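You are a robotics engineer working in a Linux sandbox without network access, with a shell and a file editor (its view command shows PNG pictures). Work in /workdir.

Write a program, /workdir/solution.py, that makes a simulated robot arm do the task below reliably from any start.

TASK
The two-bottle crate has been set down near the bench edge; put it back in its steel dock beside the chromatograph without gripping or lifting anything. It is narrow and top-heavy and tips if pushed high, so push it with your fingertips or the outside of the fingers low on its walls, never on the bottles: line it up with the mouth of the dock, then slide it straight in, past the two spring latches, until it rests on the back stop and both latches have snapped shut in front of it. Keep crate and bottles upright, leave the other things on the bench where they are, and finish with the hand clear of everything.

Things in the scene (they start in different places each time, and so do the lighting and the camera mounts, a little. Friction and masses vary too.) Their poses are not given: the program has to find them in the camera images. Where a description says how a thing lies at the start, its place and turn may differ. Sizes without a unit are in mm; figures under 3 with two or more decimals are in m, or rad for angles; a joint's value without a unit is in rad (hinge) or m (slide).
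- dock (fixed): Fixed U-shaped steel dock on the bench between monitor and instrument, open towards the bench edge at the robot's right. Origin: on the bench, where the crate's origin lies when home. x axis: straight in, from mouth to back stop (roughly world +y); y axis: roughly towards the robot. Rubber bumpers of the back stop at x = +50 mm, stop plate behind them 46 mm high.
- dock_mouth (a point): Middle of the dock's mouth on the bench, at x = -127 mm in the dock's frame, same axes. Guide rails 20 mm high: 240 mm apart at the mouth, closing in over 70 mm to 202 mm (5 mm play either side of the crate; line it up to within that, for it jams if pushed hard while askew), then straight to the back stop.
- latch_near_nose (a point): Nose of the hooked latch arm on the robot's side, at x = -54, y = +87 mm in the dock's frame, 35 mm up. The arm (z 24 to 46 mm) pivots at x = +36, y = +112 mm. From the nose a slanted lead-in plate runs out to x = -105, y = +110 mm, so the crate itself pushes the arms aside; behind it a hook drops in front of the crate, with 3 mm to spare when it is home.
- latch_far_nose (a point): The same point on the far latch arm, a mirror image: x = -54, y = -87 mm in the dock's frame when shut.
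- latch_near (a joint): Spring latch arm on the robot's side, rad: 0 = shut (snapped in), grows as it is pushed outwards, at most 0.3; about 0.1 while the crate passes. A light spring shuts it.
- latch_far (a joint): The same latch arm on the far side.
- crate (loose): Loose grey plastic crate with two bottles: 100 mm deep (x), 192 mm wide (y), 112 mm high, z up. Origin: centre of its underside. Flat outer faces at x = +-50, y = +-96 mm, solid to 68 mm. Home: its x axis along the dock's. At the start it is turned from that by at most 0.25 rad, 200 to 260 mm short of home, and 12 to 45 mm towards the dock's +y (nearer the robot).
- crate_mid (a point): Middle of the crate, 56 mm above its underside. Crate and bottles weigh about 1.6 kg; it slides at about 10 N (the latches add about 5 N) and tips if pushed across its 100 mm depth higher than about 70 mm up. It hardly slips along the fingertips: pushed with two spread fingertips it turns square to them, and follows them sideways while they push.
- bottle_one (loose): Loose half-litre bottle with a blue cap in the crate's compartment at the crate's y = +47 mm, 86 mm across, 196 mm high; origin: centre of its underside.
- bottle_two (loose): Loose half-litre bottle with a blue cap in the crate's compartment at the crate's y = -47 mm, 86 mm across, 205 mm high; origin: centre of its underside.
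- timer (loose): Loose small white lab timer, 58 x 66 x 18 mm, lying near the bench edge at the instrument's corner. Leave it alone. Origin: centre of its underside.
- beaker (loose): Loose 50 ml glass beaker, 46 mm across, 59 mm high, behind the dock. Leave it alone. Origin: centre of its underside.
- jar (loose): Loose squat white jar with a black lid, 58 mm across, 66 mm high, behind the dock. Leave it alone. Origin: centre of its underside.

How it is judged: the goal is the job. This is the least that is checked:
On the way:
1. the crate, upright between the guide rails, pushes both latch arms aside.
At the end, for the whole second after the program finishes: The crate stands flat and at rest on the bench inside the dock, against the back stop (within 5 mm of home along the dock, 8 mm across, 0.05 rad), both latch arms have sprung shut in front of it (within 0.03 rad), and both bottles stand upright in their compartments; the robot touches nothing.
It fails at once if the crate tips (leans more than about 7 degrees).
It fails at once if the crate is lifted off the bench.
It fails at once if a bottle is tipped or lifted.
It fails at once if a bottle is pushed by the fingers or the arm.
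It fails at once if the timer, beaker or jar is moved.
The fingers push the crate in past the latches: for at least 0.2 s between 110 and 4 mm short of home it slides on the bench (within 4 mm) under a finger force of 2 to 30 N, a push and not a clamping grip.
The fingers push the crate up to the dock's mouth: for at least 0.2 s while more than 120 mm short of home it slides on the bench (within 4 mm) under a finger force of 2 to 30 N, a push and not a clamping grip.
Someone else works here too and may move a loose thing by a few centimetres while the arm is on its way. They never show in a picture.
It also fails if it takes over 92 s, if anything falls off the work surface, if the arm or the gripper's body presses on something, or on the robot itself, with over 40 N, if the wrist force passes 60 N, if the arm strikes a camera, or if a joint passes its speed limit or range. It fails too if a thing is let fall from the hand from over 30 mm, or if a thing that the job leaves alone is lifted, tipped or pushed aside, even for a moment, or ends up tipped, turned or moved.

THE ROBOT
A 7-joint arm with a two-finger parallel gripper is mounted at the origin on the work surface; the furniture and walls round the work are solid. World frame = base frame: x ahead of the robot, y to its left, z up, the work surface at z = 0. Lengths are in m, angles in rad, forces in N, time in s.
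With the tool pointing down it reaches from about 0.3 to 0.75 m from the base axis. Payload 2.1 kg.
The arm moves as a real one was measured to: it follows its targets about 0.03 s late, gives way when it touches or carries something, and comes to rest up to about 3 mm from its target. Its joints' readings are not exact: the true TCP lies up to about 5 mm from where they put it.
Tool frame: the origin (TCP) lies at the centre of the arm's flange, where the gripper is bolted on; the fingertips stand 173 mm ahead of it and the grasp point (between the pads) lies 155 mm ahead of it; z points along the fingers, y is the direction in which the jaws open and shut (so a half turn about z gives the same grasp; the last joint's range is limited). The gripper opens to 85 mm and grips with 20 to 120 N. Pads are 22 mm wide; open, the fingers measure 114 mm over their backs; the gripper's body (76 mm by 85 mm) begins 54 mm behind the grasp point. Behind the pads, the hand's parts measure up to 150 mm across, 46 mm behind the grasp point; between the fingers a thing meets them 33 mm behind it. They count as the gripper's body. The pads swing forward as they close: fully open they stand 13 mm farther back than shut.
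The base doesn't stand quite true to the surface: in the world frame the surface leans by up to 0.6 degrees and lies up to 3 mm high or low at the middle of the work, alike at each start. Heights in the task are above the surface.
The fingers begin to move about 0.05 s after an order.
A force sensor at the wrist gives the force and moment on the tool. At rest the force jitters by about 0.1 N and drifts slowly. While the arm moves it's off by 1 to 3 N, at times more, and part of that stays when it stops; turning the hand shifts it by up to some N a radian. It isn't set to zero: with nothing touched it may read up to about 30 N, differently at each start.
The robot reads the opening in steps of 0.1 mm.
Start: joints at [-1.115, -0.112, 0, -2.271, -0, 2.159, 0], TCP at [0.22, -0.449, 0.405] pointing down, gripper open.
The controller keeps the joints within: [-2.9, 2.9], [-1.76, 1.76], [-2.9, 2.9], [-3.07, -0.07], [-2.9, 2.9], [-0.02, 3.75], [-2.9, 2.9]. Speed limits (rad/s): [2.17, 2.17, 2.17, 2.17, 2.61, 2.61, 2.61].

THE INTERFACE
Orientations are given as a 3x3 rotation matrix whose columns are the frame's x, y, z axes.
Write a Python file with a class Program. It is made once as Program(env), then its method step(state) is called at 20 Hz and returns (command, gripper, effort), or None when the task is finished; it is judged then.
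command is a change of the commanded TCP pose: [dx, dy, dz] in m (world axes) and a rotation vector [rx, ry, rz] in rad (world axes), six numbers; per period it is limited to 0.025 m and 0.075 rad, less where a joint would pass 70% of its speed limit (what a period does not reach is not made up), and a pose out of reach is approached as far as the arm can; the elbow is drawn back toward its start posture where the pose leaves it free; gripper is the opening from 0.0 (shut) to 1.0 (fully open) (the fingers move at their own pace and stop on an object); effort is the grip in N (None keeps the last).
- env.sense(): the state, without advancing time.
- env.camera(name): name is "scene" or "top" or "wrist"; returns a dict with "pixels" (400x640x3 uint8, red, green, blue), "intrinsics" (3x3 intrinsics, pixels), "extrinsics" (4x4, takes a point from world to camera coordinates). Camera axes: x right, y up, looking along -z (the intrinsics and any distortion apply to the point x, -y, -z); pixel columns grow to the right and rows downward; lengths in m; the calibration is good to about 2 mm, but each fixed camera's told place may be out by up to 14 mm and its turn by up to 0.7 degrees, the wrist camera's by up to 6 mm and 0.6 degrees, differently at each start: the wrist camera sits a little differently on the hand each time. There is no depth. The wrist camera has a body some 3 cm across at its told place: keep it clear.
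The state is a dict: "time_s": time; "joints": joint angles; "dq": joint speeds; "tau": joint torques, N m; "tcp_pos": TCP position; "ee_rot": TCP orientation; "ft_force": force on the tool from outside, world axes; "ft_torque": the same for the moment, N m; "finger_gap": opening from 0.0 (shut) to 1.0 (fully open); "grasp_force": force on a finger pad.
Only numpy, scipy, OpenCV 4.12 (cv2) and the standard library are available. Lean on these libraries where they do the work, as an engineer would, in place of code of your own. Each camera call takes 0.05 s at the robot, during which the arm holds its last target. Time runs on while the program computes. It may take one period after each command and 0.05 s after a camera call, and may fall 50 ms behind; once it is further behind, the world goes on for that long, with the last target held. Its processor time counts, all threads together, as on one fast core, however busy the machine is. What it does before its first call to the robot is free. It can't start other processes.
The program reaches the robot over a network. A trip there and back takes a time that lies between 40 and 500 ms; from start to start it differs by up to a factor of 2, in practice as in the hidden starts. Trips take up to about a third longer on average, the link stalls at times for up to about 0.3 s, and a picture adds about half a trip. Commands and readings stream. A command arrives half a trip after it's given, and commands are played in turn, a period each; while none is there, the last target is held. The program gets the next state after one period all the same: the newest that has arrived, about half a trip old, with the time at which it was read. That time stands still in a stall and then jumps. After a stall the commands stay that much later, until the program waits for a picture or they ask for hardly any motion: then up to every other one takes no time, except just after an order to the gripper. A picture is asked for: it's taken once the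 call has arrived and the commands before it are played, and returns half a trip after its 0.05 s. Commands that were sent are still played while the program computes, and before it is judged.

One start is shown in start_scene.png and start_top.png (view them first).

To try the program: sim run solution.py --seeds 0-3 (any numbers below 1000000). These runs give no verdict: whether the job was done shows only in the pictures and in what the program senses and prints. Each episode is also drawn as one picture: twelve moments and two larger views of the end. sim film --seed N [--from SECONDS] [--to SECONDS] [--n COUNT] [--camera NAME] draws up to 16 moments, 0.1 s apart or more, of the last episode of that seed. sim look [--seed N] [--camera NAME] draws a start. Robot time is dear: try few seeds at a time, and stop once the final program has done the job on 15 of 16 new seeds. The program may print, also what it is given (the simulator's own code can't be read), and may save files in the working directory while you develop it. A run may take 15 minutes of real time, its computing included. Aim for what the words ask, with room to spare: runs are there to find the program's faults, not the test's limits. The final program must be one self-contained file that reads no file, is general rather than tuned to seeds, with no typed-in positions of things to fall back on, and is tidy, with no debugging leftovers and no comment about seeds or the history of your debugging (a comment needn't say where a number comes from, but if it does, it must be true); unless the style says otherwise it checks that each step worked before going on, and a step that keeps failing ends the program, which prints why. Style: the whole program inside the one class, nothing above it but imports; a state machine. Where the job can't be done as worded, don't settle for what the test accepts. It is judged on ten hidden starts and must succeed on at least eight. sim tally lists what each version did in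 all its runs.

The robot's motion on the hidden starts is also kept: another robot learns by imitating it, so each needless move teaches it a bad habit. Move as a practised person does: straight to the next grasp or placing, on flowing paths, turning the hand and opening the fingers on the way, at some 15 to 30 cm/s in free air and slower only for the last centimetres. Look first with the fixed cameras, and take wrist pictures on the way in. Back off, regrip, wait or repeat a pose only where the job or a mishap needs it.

View /workdir/start_scene.png

View /workdir/start_top.png

```bash
cd /workdir; ls -la; sim --help; sim run --help; sim look --help; sim film --help; nproc; python3 -c "import cv2,scipy,numpy;print(cv2.__version__,scipy.__version__,numpy.__version__)"
```

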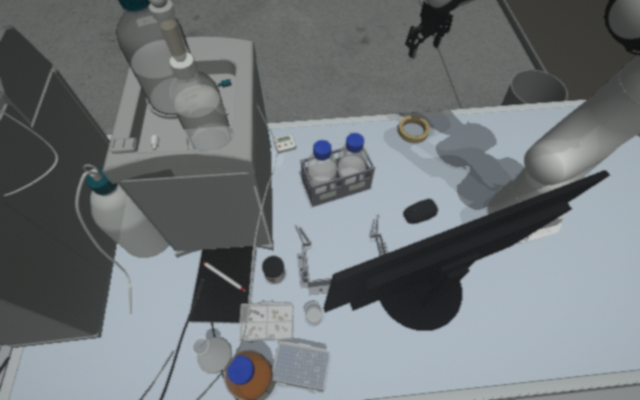

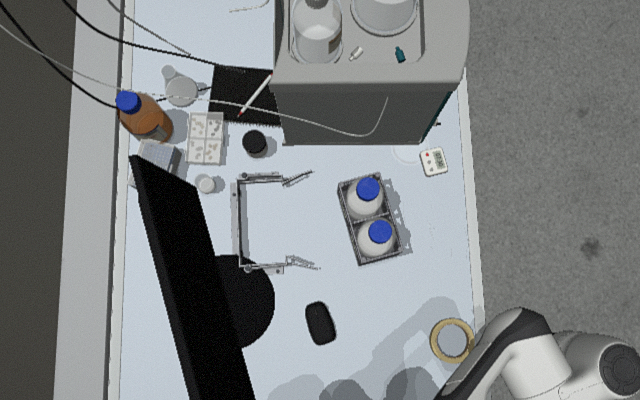

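```text
total 728
drwxr-xr-x  3 agent agent   4096 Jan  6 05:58 .
drwxr-xr-x 23 root  root    4096 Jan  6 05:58 ..
drwxr-xr-x  2 agent agent   4096 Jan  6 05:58 pics
-rw-r--r--  1 agent agent 282054 Jan  1  1970 start_scene.png
-rw-r--r--  1 agent agent 447531 Jan  1  1970 start_top.png
usage: sim [-h] {run,look,film,tally} ...

positional arguments:
  {run,look,film,tally}

options:
  -h, --help            show this help message and exit
usage: sim run [-h] [--seeds SEEDS] [--film] program

positional arguments:
  program

options:
  -h, --help     show this help message and exit
  --seeds SEEDS
  --film
usage: sim look [-h] [--seed SEED] [--camera CAMERA]

options:
  -h, --help       show this help message and exit
  --seed SEED
  --camera CAMERA
usage: sim film [-h] [--seed SEED] [--from START] [--to STOP] [--n N]
                [--camera CAMERA]

options:
  -h, --help       show this help message and exit
  --seed SEED
  --from START
  --to STOP
  --n N
  --camera CAMERA
4
4.12.0 1.16.1 2.3.5
```

```bash
cd /workdir; mkdir -p d; cat > probe.py <<'E'
import numpy as np, pickle, time, os
class Program:
    def __init__(s, env):
        s.env=env
    def step(s, st):
        out={'state':st}
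        for n in ('top','scene','wrist'):
            out[n]=s.env.camera(n)
            print(n, s.env.sense()['time_s'])
        k=len([f for f in os.listdir('/workdir/d') if f.startswith('p')])
        pickle.dump(out,open('/workdir/d/p_%d.pkl'%int(abs(out['top']['extrinsics'][0,3])*1e6),'wb'))
        np.set_printoptions(precision=4,suppress=True)
        print(int(abs(out['top']['extrinsics'][0,3])*1e6), st)
        for n in ('top','scene','wrist'):
            print(n,{k:v for k,v in out[n].items() if k!='pixels'}, np.linalg.inv(out[n]['extrinsics']))
        return None
E
sim run probe.py --seeds 0-3; ls d pics
```

```text
seed 0: ran (1.95 s)
  peaks (forces smoothed over 0.04 s; joint_speed as a share of its limit): {'wrist_N': 0.05, 'joint_speed': 0.0}
  printed:
    top 0.1583
    scene 0.3917
    wrist 0.5917
    42141 {'time_s': 0.0, 'joints': array([-1.115 , -0.1118,  0.    , -2.2726, -0.0001,  2.1595,  0.    ]), 'dq': array([-0.0012, -0.0001, -0.0011,  0.0004,  0.0006,  0.002 ,  0.0002]), 'tau': array([ -0.0075, -26.5436,  -0.0508,  23.2332,   0.5844,   2.6767,
             0.127 ]), 'tcp_pos': array([ 0.2199, -0.4486,  0.404 ]), 'ee_rot': array([[ 0.4402, -0.8979, -0.0006],
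           [-0.8979, -0.4402,  0.0011],
           [-0.0013,  0.0001, -1.    ]]), 'ft_force': array([ 2.8812,  5.2942, -8.8522]), 'ft_torque': array([ 0.1622, -0.0174,  0.0404]), 'grasp_force': 0.0, 'finger_gap': 1.0006440281030444}
    top {'intrinsics': array([[564.1773,   0.    , 328.569 ],
           [  0.    , 564.1773, 196.9106],
           [  0.    ,   0.    ,   1.    ]]), 'extrinsics': array([[-0.0031, -1.    , -0.0017, -0.0421],
           [ 0.9865, -0.0033,  0.1638, -0.5691],
           [-0.1638, -0.0012,  0.9865, -1.2903],
           [ 0.    ,  0.    ,  0.    ,  1.    ]])} [[-0.0031  0.9865 -0.1638  0.3499]
     [-1.     -0.0033 -0.0012 -0.0456]
     [-0.0017  0.1638  0.9865  1.3661]
     [ 0.      0.      0.      1.    ]]
    scene {'intrinsics': array([[379.528 ,   0.    , 318.2468],
           [  0.    , 379.528 , 196.5497],
           [  0.    ,   0.    ,   1.    ]]), 'extrinsics': array([[-0.9799,  0.1995, -0.0013,  0.5274],
           [-0.1728, -0.8453,  0.5056, -0.0042],
           [ 0.0998,  0.4957,  0.8628, -1.1208],
           [ 0.    ,  0.    ,  0.    ,  1.    ]])} [[-0.9799 -0.1728  0.0998  0.6279]
     [ 0.1995 -0.8453  0.4957  0.4467]
     [-0.0013  0.5056  0.8628  0.9698]
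     [ 0.      0.      0.      1.    ]]
    wrist {'intrinsics': array([[299.5472,   0.    , 321.3528],
           [  0.    , 299.5472, 197.2255],
           [  0.    ,   0.    ,   1.    ]]), 'extrinsics': array([[ 0.8972,  0.4416, -0.0008, -0.0195],
           [-0.4236,  0.8602, -0.2839,  0.5155],
           [-0.1246,  0.255 ,  0.9589, -0.237 ],
           [ 0.    ,  0.    ,  0.    ,  1.    ]])} [[ 0.8972 -0.4236 -0.1246  0.2063]
     [ 0.4416  0.8602  0.255  -0.3744]
     [-0.0008 -0.2839  0.9589  0.3735]
     [ 0.      0.      0.      1.    ]]
seed 1: ran (1.87 s)
  peaks (forces smoothed over 0.04 s; joint_speed as a share of its limit): {'wrist_N': 0.05, 'joint_speed': 0.0}
  printed:
    top 0.1417
    scene 0.3167
    wrist 0.525
    40555 {'time_s': 0.0, 'joints': array([-1.115 , -0.1117,  0.    , -2.2726, -0.0001,  2.1596, -0.    ]), 'dq': array([-0.001 ,  0.0004,  0.0012,  0.0014,  0.0008,  0.0011,  0.0005]), 'tau': array([ -0.0027, -26.5077,  -0.0335,  23.2759,   0.6164,   2.6905,
             0.1264]), 'tcp_pos': array([ 0.2199, -0.4486,  0.404 ]), 'ee_rot': array([[ 0.4402, -0.8979, -0.0006],
           [-0.8979, -0.4402,  0.0011],
           [-0.0013,  0.0001, -1.    ]]), 'ft_force': array([ 0.7211, -5.2207, -2.2874]), 'ft_torque': array([ 0.014 , -0.0059,  0.0003]), 'grasp_force': 0.0, 'finger_gap': 1.0006440281030444}
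    top {'intrinsics': array([[564.1773,   0.    , 328.569 ],
           [  0.    , 564.1773, 196.9106],
           [  0.    ,   0.    ,   1.    ]]), 'extrinsics': array([[-0.0188, -0.9998, -0.0046, -0.0406],
           [ 0.9899, -0.0193,  0.1402, -0.5273],
           [-0.1402, -0.0019,  0.9901, -1.2943],
           [ 0.    ,  0.    ,  0.    ,  1.    ]])} [[-0.0188  0.9899 -0.1402  0.3397]
     [-0.9998 -0.0193 -0.0019 -0.0532]
     [-0.0046  0.1402  0.9901  1.3552]
     [ 0.      0.      0.      1.    ]]
    scene {'intrinsics': array([[379.528 ,   0.    , 318.2468],
           [  0.    , 379.528 , 196.5497],
           [  0.    ,   0.    ,   1.    ]]), 'extrinsics': array([[-0.9916,  0.1292,  0.001 ,  0.5807],
           [-0.1121, -0.8635,  0.4917,  0.0018],
           [ 0.0644,  0.4875,  0.8708, -1.1097],
           [ 0.    ,  0.    ,  0.    ,  1.    ]])} [[-0.9916 -0.1121  0.0644  0.6475]
     [ 0.1292 -0.8635  0.4875  0.4675]
     [ 0.001   0.4917  0.8708  0.9648]
     [ 0.      0.      0.      1.    ]]
    wrist {'intrinsics': array([[299.5472,   0.    , 321.3528],
           [  0.    , 299.5472, 197.2255],
           [  0.    ,   0.    ,   1.    ]]), 'extrinsics': array([[ 0.8972,  0.4416, -0.0008, -0.0195],
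           [-0.4236,  0.8602, -0.2839,  0.5155],
           [-0.1246,  0.255 ,  0.9589, -0.2369],
           [ 0.    ,  0.    ,  0.    ,  1.    ]])} [[ 0.8972 -0.4236 -0.1246  0.2063]
     [ 0.4416  0.8602  0.255  -0.3744]
     [-0.0008 -0.2839  0.9589  0.3735]
     [ 0.      0.      0.      1.    ]]
seed 2: ran (2.03 s)
  peaks (forces smoothed over 0.04 s; joint_speed as a share of its limit): {'wrist_N': 0.05, 'joint_speed': 0.0}
  printed:
    top 0.2417
    scene 0.4583
    wrist 0.6667
    36406 {'time_s': 0.0, 'joints': array([-1.115 , -0.1117,  0.    , -2.2726, -0.0001,  2.1596,  0.    ]), 'dq': array([ 0.0008,  0.0008,  0.0006, -0.0005,  0.0006,  0.0004,  0.0001]), 'tau': array([ -0.0081, -26.5406,  -0.0872,  23.2328,   0.5942,   2.6791,
             0.0881]), 'tcp_pos': array([ 0.2199, -0.4486,  0.404 ]), 'ee_rot': array([[ 0.4403, -0.8979, -0.0006],
           [-0.8979, -0.4403,  0.0011],
           [-0.0012,  0.0001, -1.    ]]), 'ft_force': array([-0.2176, -1.8467, -7.643 ]), 'ft_torque': array([ 0.0569, -0.1065,  0.0227]), 'grasp_force': 0.0, 'finger_gap': 1.0006440281030444}
    top {'intrinsics': array([[564.1773,   0.    , 328.569 ],
           [  0.    , 564.1773, 196.9106],
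           [  0.    ,   0.    ,   1.    ]]), 'extrinsics': array([[-0.0304, -0.9995, -0.013 , -0.0364],
           [ 0.9861, -0.0321,  0.1631, -0.5578],
           [-0.1634, -0.0079,  0.9865, -1.3203],
           [ 0.    ,  0.    ,  0.    ,  1.    ]])} [[-0.0304  0.9861 -0.1634  0.3331]
     [-0.9995 -0.0321 -0.0079 -0.0647]
     [-0.013   0.1631  0.9865  1.393 ]
     [ 0.      0.      0.      1.    ]]
    scene {'intrinsics': array([[379.528 ,   0.    , 318.2468],
           [  0.    , 379.528 , 196.5497],
           [  0.    ,   0.    ,   1.    ]]), 'extrinsics': array([[-0.9901,  0.1403,  0.0071,  0.5441],
           [-0.1185, -0.8612,  0.4942, -0.0161],
           [ 0.0754,  0.4885,  0.8693, -1.1117],
           [ 0.    ,  0.    ,  0.    ,  1.    ]])} [[-0.9901 -0.1185  0.0754  0.6206]
     [ 0.1403 -0.8612  0.4885  0.4529]
     [ 0.0071  0.4942  0.8693  0.9705]
     [ 0.      0.      0.      1.    ]]
    wrist {'intrinsics': array([[299.5472,   0.    , 321.3528],
           [  0.    , 299.5472, 197.2255],
           [  0.    ,   0.    ,   1.    ]]), 'extrinsics': array([[ 0.8972,  0.4416, -0.0008, -0.0195],
           [-0.4236,  0.8602, -0.2839,  0.5155],
           [-0.1246,  0.255 ,  0.9589, -0.2369],
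           [ 0.    ,  0.    ,  0.    ,  1.    ]])} [[ 0.8972 -0.4236 -0.1246  0.2064]
     [ 0.4416  0.8602  0.255  -0.3744]
     [-0.0008 -0.2839  0.9589  0.3735]
     [ 0.      0.      0.      1.    ]]
seed 3: ran (1.97 s)
  peaks (forces smoothed over 0.04 s; joint_speed as a share of its limit): {'wrist_N': 0.05, 'joint_speed': 0.0}
  printed:
    top 0.1583
    scene 0.3833
    wrist 0.625
    55646 {'time_s': 0.0, 'joints': array([-1.115 , -0.1117, -0.    , -2.2726, -0.    ,  2.1596,  0.    ]), 'dq': array([ 0.0001,  0.0011, -0.0004, -0.0002,  0.0001, -0.0006, -0.    ]), 'tau': array([  0.0283, -26.5253,  -0.0684,  23.2   ,   0.5933,   2.7   ,
             0.1339]), 'tcp_pos': array([ 0.2199, -0.4486,  0.404 ]), 'ee_rot': array([[ 0.4402, -0.8979, -0.0006],
           [-0.8979, -0.4402,  0.0011],
           [-0.0013,  0.    , -1.    ]]), 'ft_force': array([2.5517, 0.1096, 0.4723]), 'ft_torque': array([-0.0048, -0.037 ,  0.0154]), 'grasp_force': 0.0, 'finger_gap': 1.0006440281030444}
    top {'intrinsics': array([[564.1773,   0.    , 328.569 ],
           [  0.    , 564.1773, 196.9106],
           [  0.    ,   0.    ,   1.    ]]), 'extrinsics': array([[-0.0121, -0.9999, -0.0034, -0.0556],
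           [ 0.989 , -0.0124,  0.1471, -0.5484],
           [-0.1472, -0.0016,  0.9891, -1.3201],
           [ 0.    ,  0.    ,  0.    ,  1.    ]])} [[-0.0121  0.989  -0.1472  0.3474]
     [-0.9999 -0.0124 -0.0016 -0.0646]
     [-0.0034  0.1471  0.9891  1.3862]
     [ 0.      0.      0.      1.    ]]
    scene {'intrinsics': array([[379.528 ,   0.    , 318.2468],
           [  0.    , 379.528 , 196.5497],
           [  0.    ,   0.    ,   1.    ]]), 'extrinsics': array([[-0.9897,  0.1426,  0.0106,  0.5495],
           [-0.1183, -0.8584,  0.4991, -0.0116],
           [ 0.0803,  0.4927,  0.8665, -1.1257],
           [ 0.    ,  0.    ,  0.    ,  1.    ]])} [[-0.9897 -0.1183  0.0803  0.6328]
     [ 0.1426 -0.8584  0.4927  0.4663]
     [ 0.0106  0.4991  0.8665  0.9754]
     [ 0.      0.      0.      1.    ]]
    wrist {'intrinsics': array([[299.5472,   0.    , 321.3528],
           [  0.    , 299.5472, 197.2255],
           [  0.    ,   0.    ,   1.    ]]), 'extrinsics': array([[ 0.8972,  0.4416, -0.0008, -0.0195],
           [-0.4236,  0.8602, -0.2839,  0.5155],
           [-0.1246,  0.255 ,  0.9589, -0.2369],
           [ 0.    ,  0.    ,  0.    ,  1.    ]])} [[ 0.8972 -0.4236 -0.1246  0.2063]
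     [ 0.4416  0.8602  0.255  -0.3744]
     [-0.0008 -0.2839  0.9589  0.3735]
     [ 0.      0.      0.      1.    ]]
4 run
d:
p_36406.pkl
p_40555.pkl
p_42141.pkl
p_55646.pkl

pics:
```

```bash
cd /workdir; cat > v.py <<'E'
import pickle,cv2,numpy as np
ids=[42141,40555,36406,55646]
P=[pickle.load(open(f'd/p_{i}.pkl','rb')) for i in ids]
def grid(ims): return np.vstack([np.hstack(ims[:2]),np.hstack(ims[2:])])[:,:,::-1]
cv2.imwrite('a.png',grid([cv2.resize(p['top']['pixels'][120:340,200:480],None,fx=3.4,fy=3.4,interpolation=cv2.INTER_CUBIC) for p in P]))
cv2.imwrite('b.png',grid([cv2.resize(p['scene']['pixels'][110:330,230:480],None,fx=3.4,fy=3.4,interpolation=cv2.INTER_CUBIC) for p in P]))
cv2.imwrite('c.png',grid([p['wrist']['pixels'] for p in P]))
E
python3 v.py
```

View /workdir/a.png

View /workdir/b.png

View /workdir/c.png

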